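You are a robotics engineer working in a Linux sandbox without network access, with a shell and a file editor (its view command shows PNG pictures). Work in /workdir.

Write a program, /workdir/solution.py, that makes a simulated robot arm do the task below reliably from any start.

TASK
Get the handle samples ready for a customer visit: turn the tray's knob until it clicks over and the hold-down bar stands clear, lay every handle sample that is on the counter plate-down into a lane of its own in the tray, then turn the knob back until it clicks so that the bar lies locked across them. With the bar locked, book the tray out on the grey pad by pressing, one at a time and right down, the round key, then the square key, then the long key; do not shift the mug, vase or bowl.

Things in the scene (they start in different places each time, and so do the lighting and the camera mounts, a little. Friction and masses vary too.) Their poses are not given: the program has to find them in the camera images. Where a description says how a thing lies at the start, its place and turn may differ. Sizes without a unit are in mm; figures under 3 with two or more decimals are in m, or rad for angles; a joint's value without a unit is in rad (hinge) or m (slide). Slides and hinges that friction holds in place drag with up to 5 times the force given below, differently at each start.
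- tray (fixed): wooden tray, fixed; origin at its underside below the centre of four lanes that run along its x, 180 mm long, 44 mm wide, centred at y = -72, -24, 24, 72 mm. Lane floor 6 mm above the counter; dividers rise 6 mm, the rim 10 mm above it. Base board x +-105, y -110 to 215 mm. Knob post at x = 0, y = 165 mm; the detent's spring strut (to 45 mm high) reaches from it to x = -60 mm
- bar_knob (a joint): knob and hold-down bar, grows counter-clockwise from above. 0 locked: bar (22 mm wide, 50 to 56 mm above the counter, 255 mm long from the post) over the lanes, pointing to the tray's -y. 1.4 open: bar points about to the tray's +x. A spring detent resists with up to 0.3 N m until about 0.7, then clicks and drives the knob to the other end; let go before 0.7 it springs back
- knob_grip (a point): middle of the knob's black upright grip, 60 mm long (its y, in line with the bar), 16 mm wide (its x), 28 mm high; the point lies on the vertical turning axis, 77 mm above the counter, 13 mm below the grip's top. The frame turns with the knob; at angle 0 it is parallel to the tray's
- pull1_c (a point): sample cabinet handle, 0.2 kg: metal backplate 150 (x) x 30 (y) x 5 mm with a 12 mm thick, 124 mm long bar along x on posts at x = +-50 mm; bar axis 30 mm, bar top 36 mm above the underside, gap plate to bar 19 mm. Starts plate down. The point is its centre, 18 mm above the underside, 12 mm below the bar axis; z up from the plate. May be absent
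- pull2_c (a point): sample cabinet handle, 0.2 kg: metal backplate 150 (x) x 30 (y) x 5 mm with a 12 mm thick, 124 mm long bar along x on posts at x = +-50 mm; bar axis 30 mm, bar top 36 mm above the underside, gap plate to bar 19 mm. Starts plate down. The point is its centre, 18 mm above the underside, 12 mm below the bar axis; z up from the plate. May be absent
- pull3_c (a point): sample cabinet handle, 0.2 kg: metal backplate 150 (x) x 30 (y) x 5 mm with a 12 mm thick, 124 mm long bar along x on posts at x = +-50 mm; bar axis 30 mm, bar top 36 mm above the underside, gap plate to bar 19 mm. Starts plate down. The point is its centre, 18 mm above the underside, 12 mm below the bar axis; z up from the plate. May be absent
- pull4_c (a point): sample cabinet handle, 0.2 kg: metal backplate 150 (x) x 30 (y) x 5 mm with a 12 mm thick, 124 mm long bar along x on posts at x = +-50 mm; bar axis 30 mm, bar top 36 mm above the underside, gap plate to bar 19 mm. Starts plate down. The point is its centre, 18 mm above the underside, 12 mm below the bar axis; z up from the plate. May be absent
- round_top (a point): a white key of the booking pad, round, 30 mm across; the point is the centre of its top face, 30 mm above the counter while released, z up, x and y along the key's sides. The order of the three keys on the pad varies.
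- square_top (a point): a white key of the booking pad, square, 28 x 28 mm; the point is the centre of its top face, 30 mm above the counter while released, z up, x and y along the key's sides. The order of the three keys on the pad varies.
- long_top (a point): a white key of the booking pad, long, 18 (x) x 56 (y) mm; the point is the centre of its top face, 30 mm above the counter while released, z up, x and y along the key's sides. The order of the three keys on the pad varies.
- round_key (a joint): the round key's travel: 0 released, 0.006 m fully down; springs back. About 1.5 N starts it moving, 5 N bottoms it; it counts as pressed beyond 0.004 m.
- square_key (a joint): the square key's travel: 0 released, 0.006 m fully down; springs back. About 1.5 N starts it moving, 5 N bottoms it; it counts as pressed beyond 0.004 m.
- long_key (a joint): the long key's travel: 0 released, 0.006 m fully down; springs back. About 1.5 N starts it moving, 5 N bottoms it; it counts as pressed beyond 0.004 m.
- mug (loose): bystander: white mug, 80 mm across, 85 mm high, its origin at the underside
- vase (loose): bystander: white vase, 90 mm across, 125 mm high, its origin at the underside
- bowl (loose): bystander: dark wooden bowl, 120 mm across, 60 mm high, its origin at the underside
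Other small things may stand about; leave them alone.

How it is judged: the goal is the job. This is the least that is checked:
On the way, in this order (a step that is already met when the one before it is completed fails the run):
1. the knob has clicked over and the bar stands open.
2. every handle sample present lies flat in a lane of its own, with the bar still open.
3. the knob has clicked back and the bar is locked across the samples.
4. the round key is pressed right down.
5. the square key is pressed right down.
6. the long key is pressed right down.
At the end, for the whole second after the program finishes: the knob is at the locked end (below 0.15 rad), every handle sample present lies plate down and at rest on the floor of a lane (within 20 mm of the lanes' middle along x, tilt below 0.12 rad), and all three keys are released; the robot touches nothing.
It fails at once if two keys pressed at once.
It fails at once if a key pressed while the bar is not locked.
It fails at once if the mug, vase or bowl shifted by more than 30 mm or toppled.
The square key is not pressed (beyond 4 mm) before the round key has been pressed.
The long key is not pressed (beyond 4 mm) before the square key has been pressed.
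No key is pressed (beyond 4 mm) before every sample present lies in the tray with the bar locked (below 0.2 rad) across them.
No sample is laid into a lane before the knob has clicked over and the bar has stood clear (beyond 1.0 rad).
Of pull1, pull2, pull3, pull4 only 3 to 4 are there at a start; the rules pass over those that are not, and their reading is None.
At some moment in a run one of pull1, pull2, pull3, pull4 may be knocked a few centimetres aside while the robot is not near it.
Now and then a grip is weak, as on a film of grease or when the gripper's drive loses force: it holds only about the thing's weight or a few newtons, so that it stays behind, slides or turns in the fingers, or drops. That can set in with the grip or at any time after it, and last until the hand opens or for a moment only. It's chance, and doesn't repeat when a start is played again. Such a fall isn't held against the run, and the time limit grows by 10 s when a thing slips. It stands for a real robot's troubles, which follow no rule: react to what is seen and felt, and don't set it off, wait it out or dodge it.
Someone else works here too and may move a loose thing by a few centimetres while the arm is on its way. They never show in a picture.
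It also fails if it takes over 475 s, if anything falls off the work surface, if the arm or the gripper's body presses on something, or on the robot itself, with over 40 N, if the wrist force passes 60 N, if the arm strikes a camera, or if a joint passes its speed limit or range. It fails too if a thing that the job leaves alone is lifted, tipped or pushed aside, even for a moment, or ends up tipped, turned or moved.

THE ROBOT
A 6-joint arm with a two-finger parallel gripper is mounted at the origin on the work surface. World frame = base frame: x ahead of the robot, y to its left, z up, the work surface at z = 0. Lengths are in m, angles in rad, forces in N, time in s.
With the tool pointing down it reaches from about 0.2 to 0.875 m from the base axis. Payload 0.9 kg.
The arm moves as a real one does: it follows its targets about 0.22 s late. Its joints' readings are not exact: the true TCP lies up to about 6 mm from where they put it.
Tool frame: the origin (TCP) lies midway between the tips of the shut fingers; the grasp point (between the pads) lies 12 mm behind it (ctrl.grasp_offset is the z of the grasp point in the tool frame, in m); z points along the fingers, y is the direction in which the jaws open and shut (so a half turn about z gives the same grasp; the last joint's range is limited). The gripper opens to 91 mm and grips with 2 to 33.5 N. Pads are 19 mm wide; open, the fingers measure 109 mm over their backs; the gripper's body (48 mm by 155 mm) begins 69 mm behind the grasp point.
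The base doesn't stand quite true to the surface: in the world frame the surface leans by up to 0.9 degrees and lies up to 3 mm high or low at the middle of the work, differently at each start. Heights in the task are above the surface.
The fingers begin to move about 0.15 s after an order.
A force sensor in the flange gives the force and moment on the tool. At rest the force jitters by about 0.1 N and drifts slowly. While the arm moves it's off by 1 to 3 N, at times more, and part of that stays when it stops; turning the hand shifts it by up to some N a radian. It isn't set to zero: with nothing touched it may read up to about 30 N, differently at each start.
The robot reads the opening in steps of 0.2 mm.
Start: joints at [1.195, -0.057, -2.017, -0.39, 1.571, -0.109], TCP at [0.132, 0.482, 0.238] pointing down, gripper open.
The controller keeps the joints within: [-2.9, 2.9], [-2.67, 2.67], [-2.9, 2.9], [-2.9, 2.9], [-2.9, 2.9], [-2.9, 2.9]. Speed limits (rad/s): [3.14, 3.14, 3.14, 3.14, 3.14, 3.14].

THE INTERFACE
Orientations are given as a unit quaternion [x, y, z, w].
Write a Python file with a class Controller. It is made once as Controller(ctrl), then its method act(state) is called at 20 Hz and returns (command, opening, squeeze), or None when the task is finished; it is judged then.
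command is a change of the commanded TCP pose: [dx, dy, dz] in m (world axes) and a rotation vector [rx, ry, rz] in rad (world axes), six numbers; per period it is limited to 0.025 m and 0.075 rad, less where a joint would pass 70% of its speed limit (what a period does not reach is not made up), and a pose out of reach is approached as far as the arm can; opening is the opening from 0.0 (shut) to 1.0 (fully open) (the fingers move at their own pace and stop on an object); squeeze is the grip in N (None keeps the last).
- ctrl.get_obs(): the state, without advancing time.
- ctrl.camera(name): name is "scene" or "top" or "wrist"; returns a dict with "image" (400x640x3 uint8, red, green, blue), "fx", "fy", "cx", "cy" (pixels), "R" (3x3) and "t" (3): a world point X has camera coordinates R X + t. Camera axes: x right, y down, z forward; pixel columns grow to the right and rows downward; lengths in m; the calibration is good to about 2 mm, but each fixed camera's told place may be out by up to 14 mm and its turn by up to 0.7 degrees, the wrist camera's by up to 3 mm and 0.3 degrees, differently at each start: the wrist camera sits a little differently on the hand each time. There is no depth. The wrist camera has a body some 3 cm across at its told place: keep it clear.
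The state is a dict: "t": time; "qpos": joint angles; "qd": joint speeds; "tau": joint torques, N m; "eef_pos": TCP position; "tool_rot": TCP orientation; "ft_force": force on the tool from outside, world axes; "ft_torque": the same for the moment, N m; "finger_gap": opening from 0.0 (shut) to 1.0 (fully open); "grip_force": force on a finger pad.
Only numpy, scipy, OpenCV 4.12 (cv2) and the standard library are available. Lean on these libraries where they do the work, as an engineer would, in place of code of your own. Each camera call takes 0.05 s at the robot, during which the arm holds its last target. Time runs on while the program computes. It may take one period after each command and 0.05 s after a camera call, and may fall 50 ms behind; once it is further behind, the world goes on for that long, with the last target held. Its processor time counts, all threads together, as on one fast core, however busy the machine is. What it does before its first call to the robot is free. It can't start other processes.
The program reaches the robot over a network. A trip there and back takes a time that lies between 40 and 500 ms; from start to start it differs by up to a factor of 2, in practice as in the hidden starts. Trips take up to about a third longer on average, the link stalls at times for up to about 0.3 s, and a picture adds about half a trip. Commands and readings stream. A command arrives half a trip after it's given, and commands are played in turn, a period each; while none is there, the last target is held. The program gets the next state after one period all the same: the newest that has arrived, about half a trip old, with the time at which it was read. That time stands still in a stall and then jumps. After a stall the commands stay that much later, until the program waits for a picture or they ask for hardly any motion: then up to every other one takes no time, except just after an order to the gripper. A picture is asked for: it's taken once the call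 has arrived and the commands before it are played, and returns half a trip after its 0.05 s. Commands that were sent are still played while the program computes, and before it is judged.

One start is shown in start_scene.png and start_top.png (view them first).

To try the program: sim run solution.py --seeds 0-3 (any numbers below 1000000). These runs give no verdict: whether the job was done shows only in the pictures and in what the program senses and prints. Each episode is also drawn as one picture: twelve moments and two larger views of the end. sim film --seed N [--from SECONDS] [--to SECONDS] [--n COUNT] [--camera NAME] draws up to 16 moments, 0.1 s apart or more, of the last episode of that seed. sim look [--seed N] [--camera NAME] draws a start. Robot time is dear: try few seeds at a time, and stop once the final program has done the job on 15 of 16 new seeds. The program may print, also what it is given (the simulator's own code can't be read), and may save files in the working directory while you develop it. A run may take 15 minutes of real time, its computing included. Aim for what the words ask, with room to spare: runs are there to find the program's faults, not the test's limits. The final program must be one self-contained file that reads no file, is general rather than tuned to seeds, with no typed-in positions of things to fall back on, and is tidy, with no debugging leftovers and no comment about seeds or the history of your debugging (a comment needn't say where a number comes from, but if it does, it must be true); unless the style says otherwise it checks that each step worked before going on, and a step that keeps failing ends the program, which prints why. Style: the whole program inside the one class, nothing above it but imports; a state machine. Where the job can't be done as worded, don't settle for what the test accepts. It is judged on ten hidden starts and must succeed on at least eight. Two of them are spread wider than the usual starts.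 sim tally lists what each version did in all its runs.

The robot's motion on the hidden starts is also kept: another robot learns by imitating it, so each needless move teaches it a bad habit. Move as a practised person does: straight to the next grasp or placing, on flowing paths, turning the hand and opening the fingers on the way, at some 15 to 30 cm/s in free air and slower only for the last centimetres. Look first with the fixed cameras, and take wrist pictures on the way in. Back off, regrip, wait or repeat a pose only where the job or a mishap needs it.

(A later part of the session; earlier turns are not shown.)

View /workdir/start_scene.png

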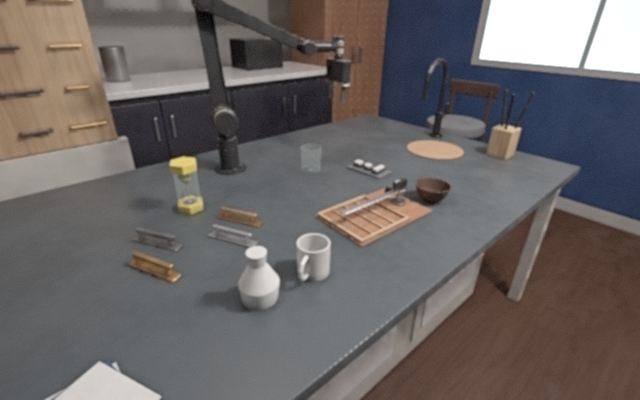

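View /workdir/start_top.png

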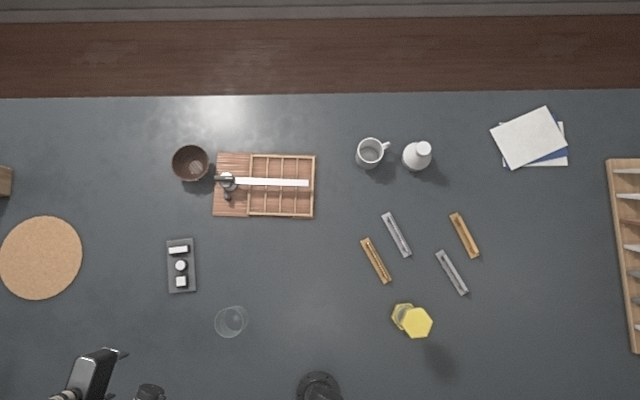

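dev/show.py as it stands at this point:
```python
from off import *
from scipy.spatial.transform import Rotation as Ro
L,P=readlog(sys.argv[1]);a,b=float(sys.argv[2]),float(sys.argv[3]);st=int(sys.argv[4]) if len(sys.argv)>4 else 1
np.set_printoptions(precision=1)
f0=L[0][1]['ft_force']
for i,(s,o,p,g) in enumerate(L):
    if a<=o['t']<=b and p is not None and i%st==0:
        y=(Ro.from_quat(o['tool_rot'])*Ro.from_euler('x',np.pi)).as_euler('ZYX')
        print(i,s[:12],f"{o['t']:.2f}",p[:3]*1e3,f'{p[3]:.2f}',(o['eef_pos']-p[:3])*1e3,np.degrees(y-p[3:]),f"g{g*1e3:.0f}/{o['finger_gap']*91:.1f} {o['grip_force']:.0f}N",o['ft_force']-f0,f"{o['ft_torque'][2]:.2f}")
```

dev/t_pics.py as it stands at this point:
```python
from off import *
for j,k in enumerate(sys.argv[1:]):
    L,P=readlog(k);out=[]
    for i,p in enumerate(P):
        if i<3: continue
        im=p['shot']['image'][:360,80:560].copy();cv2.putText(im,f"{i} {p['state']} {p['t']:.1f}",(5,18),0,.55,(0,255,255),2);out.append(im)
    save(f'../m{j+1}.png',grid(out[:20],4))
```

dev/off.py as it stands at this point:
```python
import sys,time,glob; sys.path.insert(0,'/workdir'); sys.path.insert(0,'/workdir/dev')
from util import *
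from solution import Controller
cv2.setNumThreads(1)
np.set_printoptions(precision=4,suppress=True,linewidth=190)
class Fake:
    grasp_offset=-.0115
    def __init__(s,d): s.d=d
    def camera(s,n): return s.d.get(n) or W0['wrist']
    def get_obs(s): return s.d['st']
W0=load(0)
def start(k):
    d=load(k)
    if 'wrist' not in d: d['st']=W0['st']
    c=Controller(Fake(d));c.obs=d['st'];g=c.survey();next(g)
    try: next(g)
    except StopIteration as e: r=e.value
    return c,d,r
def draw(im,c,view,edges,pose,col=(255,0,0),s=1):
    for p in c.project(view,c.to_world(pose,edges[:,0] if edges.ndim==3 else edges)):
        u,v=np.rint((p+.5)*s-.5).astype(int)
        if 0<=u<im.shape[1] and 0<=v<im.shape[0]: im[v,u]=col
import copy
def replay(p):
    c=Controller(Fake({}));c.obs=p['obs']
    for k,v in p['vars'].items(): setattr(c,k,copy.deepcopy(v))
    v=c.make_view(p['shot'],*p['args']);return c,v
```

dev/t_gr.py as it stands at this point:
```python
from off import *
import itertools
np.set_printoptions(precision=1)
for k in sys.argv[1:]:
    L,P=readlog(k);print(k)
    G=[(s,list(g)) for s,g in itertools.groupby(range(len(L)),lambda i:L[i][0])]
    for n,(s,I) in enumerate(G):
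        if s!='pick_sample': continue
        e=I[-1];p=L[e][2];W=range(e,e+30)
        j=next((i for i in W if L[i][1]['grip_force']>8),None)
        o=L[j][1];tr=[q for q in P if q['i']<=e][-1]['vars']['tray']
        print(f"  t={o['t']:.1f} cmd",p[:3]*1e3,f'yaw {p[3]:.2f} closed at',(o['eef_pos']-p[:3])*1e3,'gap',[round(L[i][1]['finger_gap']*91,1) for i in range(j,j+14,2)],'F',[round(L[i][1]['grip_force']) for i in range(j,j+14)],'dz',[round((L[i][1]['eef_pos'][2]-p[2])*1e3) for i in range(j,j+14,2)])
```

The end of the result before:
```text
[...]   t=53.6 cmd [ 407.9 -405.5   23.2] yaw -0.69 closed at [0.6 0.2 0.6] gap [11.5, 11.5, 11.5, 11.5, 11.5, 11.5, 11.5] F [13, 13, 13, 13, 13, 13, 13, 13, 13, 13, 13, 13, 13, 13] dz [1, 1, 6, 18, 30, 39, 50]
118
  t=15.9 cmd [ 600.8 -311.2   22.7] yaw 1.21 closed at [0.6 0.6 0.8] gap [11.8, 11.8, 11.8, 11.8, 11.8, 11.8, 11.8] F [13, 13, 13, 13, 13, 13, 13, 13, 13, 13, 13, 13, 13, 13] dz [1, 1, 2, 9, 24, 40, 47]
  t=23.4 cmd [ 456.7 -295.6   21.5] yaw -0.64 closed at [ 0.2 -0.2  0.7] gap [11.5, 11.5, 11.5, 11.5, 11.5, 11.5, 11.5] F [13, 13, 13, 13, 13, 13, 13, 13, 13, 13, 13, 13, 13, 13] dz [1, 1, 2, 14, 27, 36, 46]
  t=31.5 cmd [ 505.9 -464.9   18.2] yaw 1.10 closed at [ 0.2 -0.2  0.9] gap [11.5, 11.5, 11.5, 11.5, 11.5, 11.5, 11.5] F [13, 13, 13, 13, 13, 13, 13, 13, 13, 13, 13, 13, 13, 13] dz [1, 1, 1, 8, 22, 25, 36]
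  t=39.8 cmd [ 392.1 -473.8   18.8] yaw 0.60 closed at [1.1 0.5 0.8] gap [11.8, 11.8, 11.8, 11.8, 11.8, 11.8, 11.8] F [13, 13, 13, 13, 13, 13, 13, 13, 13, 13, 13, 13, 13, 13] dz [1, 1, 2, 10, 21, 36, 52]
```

```bash
cd /workdir/dev && python3 show.py t103 20.6 25.2 2 | cut -c1-150; python3 show.py t99 7.5 11 2 | cut -c1-150; python3 t_pics.py t103
```

View /workdir/m1.png

```text
312 pick_sample 20.63 [ 566.3 -180.    20. ] -0.53 [-16.3 -10.4  87.5] [-0.2 -0.1 -0.2] g42/42.0 0N [-2.9 -1.1  0.8] -0.06
314 pick_sample 20.67 [ 566.3 -180.    20. ] -0.53 [-14.2  -9.3  84.1] [-0.2 -0.1 -0.2] g0/42.0 0N [-2.3 -1.1  1.5] -0.06
316 pick_sample 20.73 [ 566.3 -180.    20. ] -0.53 [-10.   -6.9  74.8] [-0.1 -0.1 -0.1] g0/42.0 0N [-3.  -1.7  0.3] -0.05
318 pick_sample 20.95 [ 566.3 -180.    20. ] -0.53 [-0.3  0.1 37. ] [ 0.1 -0.   0.2] g0/42.0 0N [-2.6 -1.9 -0.6] -0.06
320 lay_sample 20.99 [ 566.3 -180.    21.7] -0.53 [ 0.2  0.5 29.3] [ 0.1 -0.   0.2] g0/42.0 0N [-2.3 -1.8 -0.7] -0.05
322 lay_sample 21.09 [ 566.3 -180.    28.8] -0.53 [ 0.6  0.8 11.1] [ 0.1 -0.   0.2] g0/42.0 0N [-2.9 -1.1  0.3] -0.05
324 lay_sample 21.25 [ 566.3 -179.7   44.4] -0.53 [  0.8   0.2 -15.3] [-0.  -0.   0.1] g0/42.0 0N [-2.5 -1.4 -0.5] -0.05
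326 lay_sample 21.30 [ 564.4 -173.    60.1] -0.51 [  2.5  -6.5 -33.5] [-1.1 -0.   0.1] g0/42.0 0N [-2.7 -2.4 -0.5] -0.05
328 lay_sample 21.40 [ 559.9 -156.1   71.1] -0.46 [  6.8 -23.4 -48. ] [-3.8 -0.   0. ] g0/40.9 0N [-3.1 -2.2 -0.7] -0.06
330 lay_sample 21.56 [ 553.9 -133.9   76.1] -0.40 [ 12.8 -45.7 -55.1] [-7.3 -0.   0. ] g0/21.1 0N [-3.  -1.2 -0.7] -0.05
332 lay_sample 21.65 [ 547.8 -111.2   77.3] -0.34 [ 19.  -68.3 -56.6] [-10.9  -0.    0. ] g0/11.8 13N [-3.2 -1.7  0.5] -0.04
334 lay_sample 21.75 [541.6 -88.5  77.3] -0.27 [ 25.  -91.  -56.6] [-14.6  -0.    0. ] g0/11.8 13N [-1.8 -2.  -0.7] -0.05
336 lay_sample 21.86 [535.5 -65.8  77.3] -0.21 [  29.2 -113.3  -54.3] [-18.3   0.4  -0.1] g0/11.8 13N [-3.6 -0.8 -4.4] -0.08
338 lay_sample 21.93 [529.4 -43.2  77.3] -0.15 [  34.6 -135.7  -47.7] [-22.    0.4  -0.1] g0/11.8 13N [-3.1 -1.6 -3.2] -0.05
340 lay_sample 22.02 [523.3 -20.5  77.3] -0.08 [  39.8 -158.1  -35.7] [-25.4   0.3  -0.1] g0/11.7 13N [-2. -1. -4.] -0.07
342 lay_sample 22.14 [517.1   2.2  77.2] -0.02 [  45.1 -173.3  -18.4] [-27.4  -0.1  -0.4] g0/11.7 13N [-3.1 -2.2 -2.5] -0.07
344 lay_sample 22.24 [511.   24.8  75.2] 0.04 [  47.5 -180.1   -6.9] [-28.5  -0.1  -0.4] g0/11.7 13N [-4.3 -1.6 -0.9] -0.05
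346 lay_sample 22.35 [505.2  46.3  68.9] 0.10 [  47.8 -179.6    4.8] [-28.5  -0.1  -0.3] g0/11.7 13N [-3.7 -1.4 -2.6] -0.07
348 lay_sample 22.42 [501.6  59.9  57.3] 0.14 [  47.5 -178.4   17.8] [-28.4   0.   -0.3] g0/11.7 13N [-3.5 -1.9 -2.5] -0.06
350 lay_sample 22.51 [500.6  63.5  44.3] 0.15 [  43.  -161.6   31.9] [-25.8   0.1  -0.3] g0/11.7 13N [-0.7 -1.4 -0.7] -0.05
352 lay_sample 22.60 [500.6  63.6  37.1] 0.15 [  37.7 -140.8   39.6] [-22.5   0.1  -0.2] g0/11.7 13N [-2.2 -1.8 -1.7] -0.07
354 lay_sample 22.70 [500.6  63.6  31.1] 0.15 [  31.8 -117.7   45.8] [-18.8   0.1  -0.2] g0/11.7 13N [-2.7 -1.8 -3. ] -0.05
356 lay_sample 22.85 [500.6  63.6  26.6] 0.15 [ 22.8 -82.7  50.3] [-13.3   0.1  -0.1] g0/11.7 13N [-2.3 -1.9 -3.9] -0.05
358 lay_sample 22.94 [500.6  63.6  25.2] 0.15 [ 17.5 -61.2  51. ] [-9.9  0.1  0. ] g0/11.7 13N [-2.  -2.9 -1.5] -0.06
360 lay_sample 23.04 [500.6  63.6  25.2] 0.15 [ 11.7 -39.4  47.7] [-6.3  0.   0. ] g0/11.7 13N [-1.7  1.2 -3. ] -0.04
362 lay_sample 23.15 [500.6  63.6  25.2] 0.15 [  6.9 -20.   40.9] [-3.2 -0.2  0. ] g42/11.7 13N [-1.9 -0.4 -2.6] -0.05
364 lay_sample 23.21 [500.6  63.6  25.2] 0.15 [  4.7 -12.8  35. ] [-2.1 -0.1  0. ] g42/11.7 13N [-1.9 -0.1 -3. ] -0.03
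366 lay_sample 23.30 [500.6  63.6  25.2] 0.15 [ 2.3 -6.  25.8] [-1.  -0.1  0.1] g42/11.7 13N [-2.2 -1.2 -2.9] -0.04
368 lay_sample 23.43 [500.6  63.6  25.2] 0.15 [ 1.  -2.  14.7] [-0.3 -0.1  0. ] g42/11.7 13N [-1.8 -2.  -2.4] -0.05
370 lay_sample 23.55 [500.6  63.6  25.2] 0.15 [ 5.1 -1.4 12.2] [-0.1 -0.9 -0.3] g42/11.7 13N [-5.7 -1.7 18.1] -0.05
372 lay_sample 23.65 [500.6  63.6  25.2] 0.15 [ 8.3 -1.4 12.1] [-0.1 -1.5 -0.5] g42/11.7 13N [-7.  -1.4 21.8] -0.04
374 lay_sample 23.69 [500.6  63.6  25.2] 0.15 [ 8.5 -1.4 11.4] [-0.1 -1.5 -0.5] g42/12.3 0N [ 0.3 -1.2  5.9] -0.05
376 reach_sample 23.79 [500.6  63.6  29.3] 0.15 [ 1.8 -1.  -1. ] [-0.2 -0.3 -0.1] g42/23.2 0N [-1.9 -1.1 -0.4] -0.04
378 reach_sample 23.96 [500.6  63.6  41.1] 0.15 [  0.6  -1.  -15.4] [-0.1 -0.1 -0.1] g42/40.7 0N [-2.1 -1.5 -0.3] -0.05
380 reach_sample 24.05 [500.5  63.5  61. ] 0.15 [  0.4  -0.9 -35.6] [-0.1 -0.  -0.1] g42/41.8 0N [-2.1 -1.7  0. ] -0.05
382 reach_sample 24.15 [499.1  59.4  84.6] 0.16 [  1.7   3.6 -59.3] [-0.7 -0.  -0.1] g42/42.0 0N [-1.5 -1.7 -0.2] -0.05
384 reach_sample 24.24 [495.3  48.1 102.5] 0.19 [  5.4  15.2 -77.3] [-2.4 -0.  -0. ] g42/42.0 0N [-1.8 -1.2 -0.6] -0.05
386 reach_sample 24.33 [489.2  30.5 113.5] 0.24 [ 11.4  32.9 -88.4] [-5.1 -0.  -0. ] g42/42.0 0N [-2.1 -1.6 -0.4] -0.05
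388 reach_sample 24.43 [481.7   8.5 118.4] 0.30 [ 18.4  54.9 -92.9] [-8.4  0.1  0. ] g42/42.0 0N [-1.9 -1.6 -0.9] -0.05
390 reach_sample 24.53 [474.  -14.2 119. ] 0.36 [ 25.3  77.5 -89.3] [-11.9   0.2   0. ] g42/42.0 0N [-1.7 -1.7 -0.7] -0.04
392 reach_sample 24.63 [466.2 -37.  119. ] 0.42 [ 33.1  99.9 -83.1] [-15.4   0.2  -0. ] g42/42.0 0N [-1.5 -1.1 -0.9] -0.05
394 reach_sample 24.65 [458.4 -59.7 119. ] 0.48 [ 40.9 122.6 -81.7] [-18.8   0.2  -0.1] g42/42.0 0N [-1.5 -1.8 -1.5] -0.05
396 reach_sample 24.75 [450.6 -82.5 119. ] 0.54 [ 48.8 145.4 -69.2] [-22.2   0.2  -0.1] g42/42.0 0N [-1.7 -0.7 -0.3] -0.03
398 reach_sample 24.94 [ 442.8 -105.2  119. ] 0.60 [ 54.6 162.3 -34.4] [-24.    0.    0.2] g42/42.0 0N [-0.5 -0.5  0. ] -0.04
400 reach_sample 25.03 [ 435. -128.  119.] 0.66 [ 59.7 174.1 -19.8] [-25.8  -0.1   0.2] g42/42.0 0N [-2.7 -1.4 -0.1] -0.04
402 reach_sample 25.12 [ 427.3 -150.7  119. ] 0.72 [ 63.7 182.9 -10. ] [-27.2  -0.3   0.1] g42/42.0 0N [-0.8 -0.6  0.3] -0.03
404 reach_sample 25.20 [ 419.5 -173.5  119. ] 0.78 [ 66.1 189.3  -4.4] [-28.2  -0.3   0.1] g42/42.0 0N [-2.7 -0.2 -0. ] -0.04
86 open_knob 7.54 [627.6 147.1  74.9] -1.37 [-3.2 11.4 60.1] [-0.6  0.   0. ] g42/42.0 0N [ 1.2  1.8 -0.4] -0.10
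88 open_knob 7.65 [627.6 147.1  71.6] -1.37 [-2.9 10.8 63.2] [-0.5  0.   0. ] g42/42.0 0N [ 1.4  1.8 -0.5] -0.11
90 open_knob 7.75 [627.6 147.1  71.6] -1.37 [-2.4  9.7 62.9] [-0.4  0.   0. ] g0/42.0 0N [ 0.6  1.8 -0.3] -0.09
92 open_knob 7.88 [627.6 147.1  71.6] -1.37 [-0.1  6.9 59. ] [-0.2 -0.   0.3] g0/42.0 0N [-0.7  2.2 -0.2] -0.11
94 open_knob 7.98 [627.6 147.1  71.6] -1.37 [ 0.6  2.8 46.2] [-0.1 -0.   0.2] g0/42.0 0N [ 0.4  1.2 -0.2] -0.09
96 open_knob 8.08 [627.6 147.1  71.6] -1.37 [ 0.4  0.7 31.8] [-0.6  0.   0. ] g0/42.0 0N [ 1.3  1.4 -0.4] -0.10
98 open_knob 8.20 [627.6 147.1  71.6] -1.33 [ 0.2 -0.1 19. ] [-2.6  0.  -0. ] g0/42.0 0N [ 1.3  0.8 -0.4] -0.10
100 open_knob 8.28 [627.6 147.1  71.6] -1.25 [ 0.2 -0.2 12.3] [-7.1  0.  -0. ] g0/42.0 0N [0.6 1.4 1.5] -0.11
102 open_knob 8.37 [627.6 147.1  71.6] -1.13 [ 0.2 -0.2  7.1] [-13.9   0.   -0. ] g0/42.0 0N [ 0.7  1.8 -0. ] -0.10
104 open_knob 8.45 [627.6 147.1  71.6] -1.00 [ 0.1 -0.2  3.6] [-21.6   0.   -0. ] g0/41.8 0N [ 1.3  1.1 -0.5] -0.09
106 open_knob 8.55 [627.6 147.1  71.6] -0.86 [ 0.1 -0.2  1.7] [-29.3   0.    0. ] g0/31.6 0N [ 0.6  1.8 -0.7] -0.10
108 open_knob 8.69 [627.6 147.1  71.6] -0.73 [ 0.5 -0.1  0.8] [-37.    0.    0.1] g0/16.0 30N [ 0.8  1.6 -0.5] -0.10
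110 open_knob 8.79 [627.6 147.1  71.6] -0.59 [ 0.5 -0.1  0.8] [-44.6   0.    0.1] g0/16.0 30N [0.1 1.8 0.7] -0.20
112 open_knob 8.81 [627.6 147.1  71.6] -0.46 [ 0.5 -0.1  0.8] [-52.2  -0.    0.1] g0/16.0 30N [-0.2  1.8  0.9] -0.25
114 open_knob 8.91 [627.6 147.1  71.6] -0.33 [ 0.5 -0.1  0.8] [-58.7  -0.    0.1] g0/16.0 30N [0.6 2.5 0.9] -0.40
116 open_knob 9.09 [627.6 147.1  71.6] -0.20 [ 0.8 -0.   0.8] [-59.7  -0.    0.2] g0/16.0 30N [ 3.5  1.3 -1. ] -0.43
118 open_knob 9.18 [627.6 147.1  71.6] -0.10 [1.1 0.1 0.9] [-60.5  -0.    0.2] g0/16.0 30N [ 5.7  4.4 -1.6] -0.45
120 open_knob 9.28 [627.6 147.1  71.6] -0.04 [1.3 0.2 0.9] [-57.3  -0.1   0.3] g0/15.8 30N [ 7.4  5.2 -3.9] -0.44
122 open_knob 9.32 [627.6 147.1  71.6] -0.02 [1.5 0.3 0.9] [-55.5  -0.1   0.3] g0/15.8 30N [ 8.8  4.4 -2.7] -0.43
124 open_knob 9.42 [627.6 147.1  71.6] -0.02 [1.8 0.5 0.9] [-48.3  -0.2   0.3] g0/15.8 30N [11.4  4.5 -5.8] -0.36
126 open_knob 9.53 [627.6 147.1  71.6] -0.02 [2.  0.7 0.9] [-40.1  -0.2   0.3] g0/15.8 30N [13.2  5.4 -7.3] -0.31
128 open_knob 9.62 [627.6 147.1  71.6] -0.02 [2.3 1.  0.9] [-32.4  -0.3   0.2] g0/15.8 30N [14.   4.8 -7. ] -0.21
130 open_knob 9.71 [627.6 147.1  71.6] -0.02 [2.4 1.3 0.9] [-26.   -0.3   0.2] g0/15.8 30N [14.3  5.4 -5.9] -0.16
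132 open_knob 9.81 [627.6 147.1  71.6] -0.02 [2.6 1.7 0.8] [-18.2  -0.4   0.2] g42/15.8 30N [14.7  5.  -7.1] -0.09
134 open_knob 9.99 [627.6 147.1  71.6] -0.02 [2.7 2.2 0.8] [-6.9 -0.5  0.1] g42/15.8 30N [14.7  5.6 -8.7] 0.01
136 reach_sample 10.06 [627.6 147.1  75.6] -0.02 [ 2.7  2.3 -3.1] [-4.2 -0.5  0.1] g42/15.8 30N [16.   6.9 -8.5] 0.01
138 reach_sample 10.16 [627.6 147.1  87. ] -0.02 [  2.7   2.4 -14.5] [-1.7 -0.5  0.1] g42/15.8 30N [15.   6.3 -8.8] 0.05
140 reach_sample 10.25 [626.  144.1 101.7] -0.03 [  4.2   5.5 -29.2] [ 0.3 -0.5  0.1] g42/15.8 30N [15.5  6.4 -8.4] 0.04
142 reach_sample 10.37 [620.5 133.3 112.4] -0.09 [  9.7  16.3 -40. ] [ 4.  -0.5  0.1] g42/15.8 30N [ 15.5   6.4 -10. ] 0.05
144 reach_sample 10.47 [612.  116.6 118.2] -0.17 [ 18.3  33.1 -45.7] [ 9.  -0.5  0.1] g42/15.8 30N [15.4  6.6 -9.8] 0.06
146 reach_sample 10.53 [603.1  99.  120. ] -0.26 [ 27.2  50.7 -47.5] [14.1 -0.5  0.1] g42/15.8 30N [15.6  6.5 -9.7] 0.06
148 reach_sample 10.62 [594.1  81.4 120.1] -0.34 [ 33.2  68.  -49.6] [19.   0.1  0.3] g42/21.9 0N [-1.4  0.3 -1.3] -0.10
150 reach_sample 10.79 [585.1  63.7 120.1] -0.43 [ 41.9  83.2 -49.3] [23.8  0.2 -0.1] g42/40.4 0N [-0.2  0.9 -0.7] -0.11
152 reach_sample 10.88 [576.1  46.1 120.1] -0.52 [ 50.  100.7 -46.7] [28.8  0.3 -0.1] g42/41.7 0N [ 0.4  0.8 -1.1] -0.10
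154 reach_sample 10.97 [567.1  28.4 120.1] -0.61 [ 58.7 118.1 -38.3] [33.7  0.3 -0. ] g42/42.0 0N [-0.2  1.5 -1.6] -0.11
```

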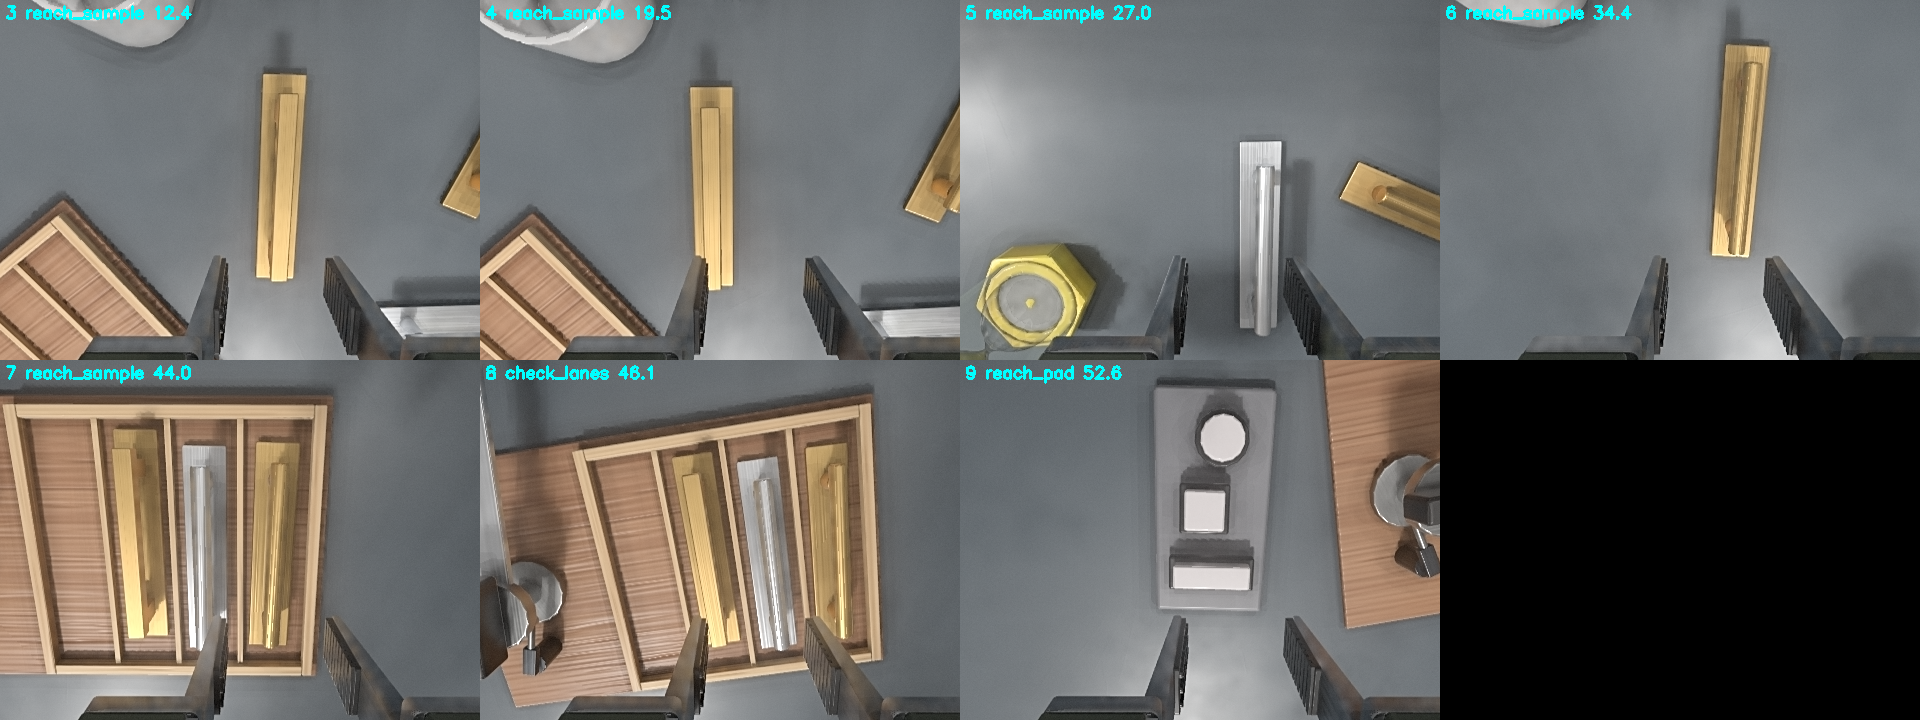

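```bash
cd /workdir/dev && cat > t_r2.py <<'P'
from off import *
np.set_printoptions(precision=1)
out=[]
for a in sys.argv[1:]:
    k,i=a.split(':');L,P=readlog(k);p=P[int(i)]
    c,v=replay(p);F=[];f=c.fit_sample
    def g(*a): r=f(*a);F.append((a[1],r));return r
    c.fit_sample=g
    e=c.compose(c.pose,[.015,0,0,0,0,0]);e[2]=c.tray[2];w=c.without_wood(v);H=c.find_loose_samples(w,e,.09);im=w.image.copy()
    for q,(s,h) in F: print(a,'start',c.relative(H[0],q)[:3]*1e3,'fit',c.relative(H[0],h)[:3]*1e3,round(s,2))
    draw(im,c,v,c.sample_edges,H[0],(0,255,0));out.append(cv2.resize(im[:340,230:450],None,fx=3,fy=3,interpolation=cv2.INTER_CUBIC))
save('../m1.png',grid(out,3))
P
python3 t_r2.py t103:4 t103:3 t99:9
```

View /workdir/m1.png

```text
t103:4 start [-1.   0.5 -0.7] fit [0. 0. 0.] 0.85
t103:4 start [27.3 -0.3 -0.7] fit [15.9  0.1 -0.5] 0.02
t103:3 start [-1.4 -0.3 -0.3] fit [0. 0. 0.] 0.97
t103:3 start [26.9 -1.1 -0.3] fit [15.5 -0.1 -1.1] 0.02
t99:9 start [ 1.8 -0.6  0. ] fit [0. 0. 0.] 0.99
```

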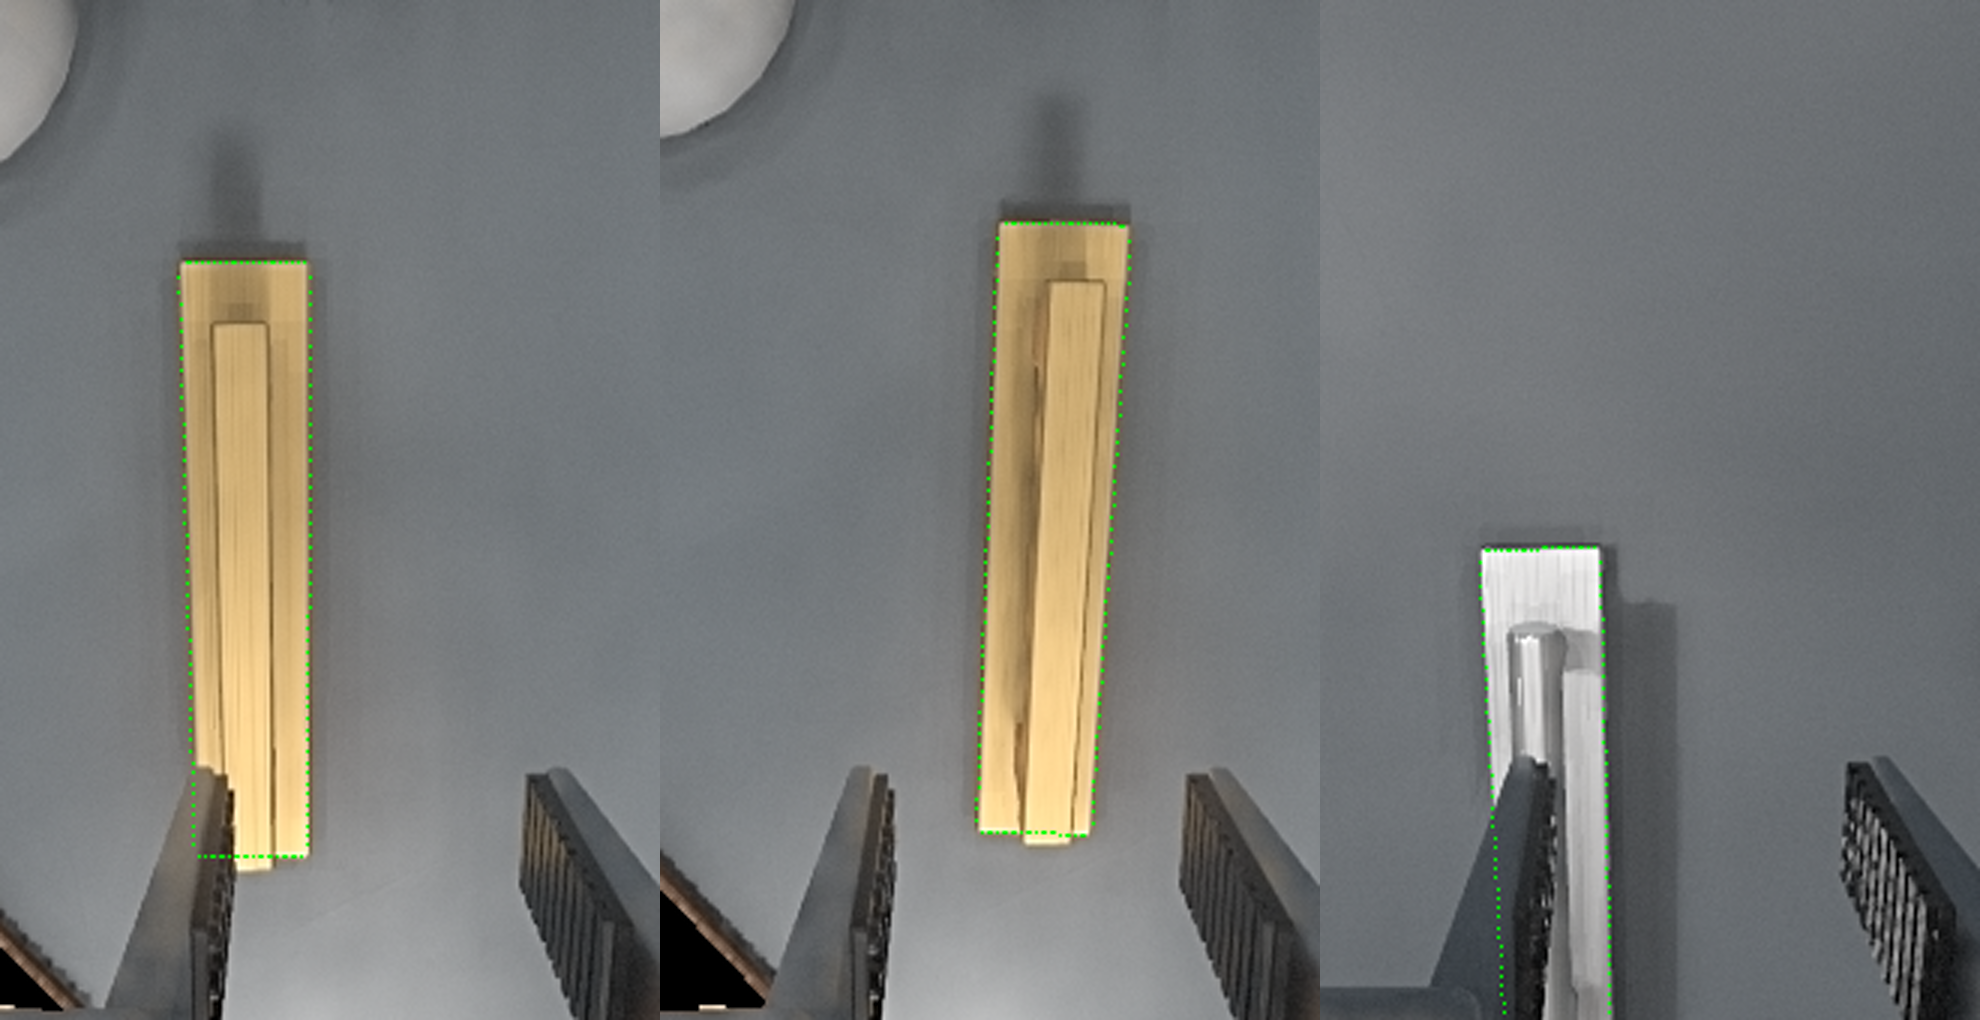

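```bash
cd /workdir/dev && python3 - <<'P'
from off import *
np.set_printoptions(precision=2)
L,P=readlog('t103');f0,m0=L[322][1]['ft_force'],L[322][1]['ft_torque']
for i in list(range(328,346,2))+list(range(364,380)):
    o=L[i][1];print(i,round(o['t'],2),o['eef_pos']*1e3,o['ft_force']-f0,o['ft_torque']-m0,round(o['finger_gap']*91,1),round(o['grip_force'],1))
P
cd ..; sim tally | tail -4; sim film --seed 103 --from 21.6 --to 24.2 --n 12 --camera wrist
```

```text
328 21.4 [ 566.73 -179.5    23.02] [-0.23 -1.13 -0.96] [ 0.   -0.01 -0.  ] 40.9 0.0
330 21.56 [ 566.69 -179.56   20.94] [-0.13 -0.08 -0.91] [ 0.02 -0.    0.01] 21.1 0.0
332 21.65 [ 566.72 -179.56   20.63] [-0.28 -0.6   0.29] [0.06 0.02 0.01] 11.8 13.0
334 21.75 [ 566.63 -179.54   20.64] [ 1.14 -0.96 -0.93] [-0.01 -0.17  0.01] 11.8 13.0
336 21.86 [ 564.72 -179.15   22.98] [-0.7   0.27 -4.64] [ 0.03 -0.   -0.03] 11.8 13.0
338 21.93 [ 563.97 -178.86   29.57] [-0.21 -0.52 -3.45] [-0.   -0.01 -0.  ] 11.8 13.0
340 22.02 [ 563.1  -178.57   41.59] [ 0.95  0.07 -4.3 ] [ 0.05 -0.02 -0.01] 11.7 13.0
342 22.14 [ 562.28 -171.1    58.79] [-0.2  -1.11 -2.77] [-0.05 -0.06 -0.02] 11.7 13.0
344 22.24 [ 558.54 -155.28   68.26] [-1.34 -0.56 -1.11] [-0.06 -0.05  0.  ] 11.7 13.0
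364 23.21 [505.27  50.76  60.21] [ 1.02  0.99 -3.21] [ 0.1  -0.17  0.02] 11.7 13.0
365 23.25 [503.99  54.47  55.85] [ 0.69  0.06 -3.59] [ 0.09 -0.15  0.01] 11.7 13.0
366 23.3 [502.89  57.63  50.94] [ 0.69 -0.16 -3.19] [ 0.08 -0.16  0.01] 11.7 13.0
367 23.35 [502.23  59.72  46.49] [ 1.54 -0.55 -2.8 ] [ 0.06 -0.17  0.01] 11.7 13.0
368 23.43 [501.6   61.63  39.84] [ 1.11 -0.9  -2.61] [ 0.04 -0.16  0.  ] 11.7 13.0
369 23.48 [502.27  62.21  37.43] [-1.64 -0.61  7.32] [0.02 0.36 0.03] 11.7 13.0
370 23.55 [505.66  62.22  37.36] [-2.82 -0.57 17.85] [0.02 0.69 0.01] 11.7 13.0
371 23.6 [507.61  62.21  37.3 ] [-3.57 -0.29 19.38] [0.01 0.78 0.01] 11.7 13.0
372 23.65 [508.84  62.2   37.22] [-4.09 -0.31 21.58] [0.04 0.79 0.02] 11.7 13.0
373 23.68 [509.39  62.21  37.06] [ 0.89 -0.25 12.09] [ 0.03 -0.13  0.01] 11.8 4.8
374 23.69 [509.1   62.22  36.52] [ 3.23 -0.13  5.67] [ 0.04 -0.43  0.  ] 12.3 0.0
375 23.74 [504.19  62.44  30.8 ] [ 0.42 -0.36 -2.22] [ 0.05 -0.1   0.02] 16.8 0.0
376 23.79 [502.34  62.61  28.25] [ 0.98 -0.02 -0.61] [ 0.02 -0.15  0.01] 23.2 0.0
377 23.84 [501.68  62.61  27.  ] [ 0.61 -0.81 -0.63] [ 0.03 -0.17  0.01] 30.2 0.0
378 23.96 [501.12  62.55  25.75] [ 0.84 -0.42 -0.56] [ 0.04 -0.16  0.  ] 40.7 0.0
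379 24.01 [500.99  62.58  25.51] [ 0.67 -0.34 -0.46] [ 0.05 -0.16  0.01] 41.5 0.0
version 9, dev/logged_x.py: 2 runs, on seeds 6,95; peak wrist force 24 N, highest fall 58 mm, largest shift of a thing to be left alone 0 mm
version 10, dev/logged_x.py: 2 runs, on seeds 3,6; peak wrist force 36 N, highest fall 58 mm, largest shift of a thing to be left alone 0 mm
version 11, dev/logged_x.py: 2 runs, on seeds 99,103; peak wrist force 22 N, highest fall 16 mm, largest shift of a thing to be left alone 0 mm
The program as it stands hasn't run.
picture: /workdir/pics/part_0_103.png
```

View /workdir/pics/part_0_103.png

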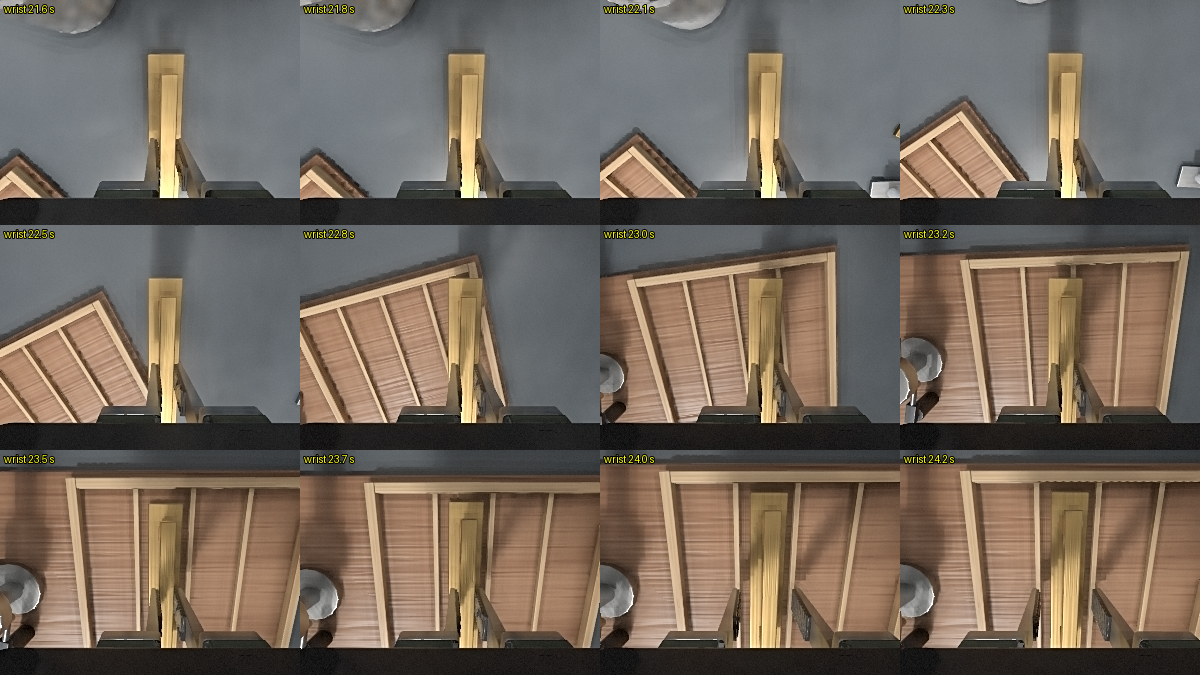

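```bash
cd /workdir && sim film --seed 103 --from 21.2 --to 22.3 --n 12 --camera wrist; cp pics/part_1_103.png /tmp/a.png; sim film --seed 103 --from 29.0 --to 30.1 --n 12 --camera wrist; ls -t pics | head -3; cd dev; python3 t_gr.py t103
```

```text
picture: /workdir/pics/part_1_103.png
picture: /workdir/pics/part_2_103.png
part_2_103.png
part_1_103.png
part_0_103.png
t103
  t=14.5 cmd [ 555.7 -199.8   19.6] yaw -0.53 closed at [0.5 0.5 0.7] gap [11.8, 11.8, 11.8, 12.0, 11.8, 0.6, 0.5] F [13, 13, 13, 13, 13, 13, 10, 10, 10, 0, 0, 0, 0, 0] dz [1, 1, 1, 3, 11, 31, 34]
  t=21.6 cmd [ 566.3 -180.    20. ] yaw -0.53 closed at [0.4 0.4 0.6] gap [11.8, 11.8, 11.8, 11.8, 11.7, 11.7, 11.7] F [13, 13, 13, 13, 13, 13, 13, 13, 13, 13, 13, 13, 13, 13] dz [1, 1, 3, 10, 22, 39, 48]
  t=29.1 cmd [ 392.8 -315.    18.5] yaw 1.10 closed at [0.9 0.5 0.7] gap [11.5, 11.5, 11.5, 11.5, 11.5, 11.5, 11.5] F [13, 13, 13, 13, 13, 13, 13, 13, 13, 13, 13, 13, 13, 13] dz [1, 1, 3, 12, 16, 30, 49]
  t=36.7 cmd [ 517.4 -365.2   19.5] yaw -0.89 closed at [0.5 0.3 0.7] gap [11.5, 11.5, 11.5, 11.5, 11.5, 11.5, 11.5] F [13, 13, 13, 13, 13, 13, 13, 13, 13, 13, 13, 13, 13, 13] dz [1, 1, 1, 5, 26, 33, 47]
```

View /workdir/pics/part_1_103.png

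View /workdir/pics/part_2_103.png

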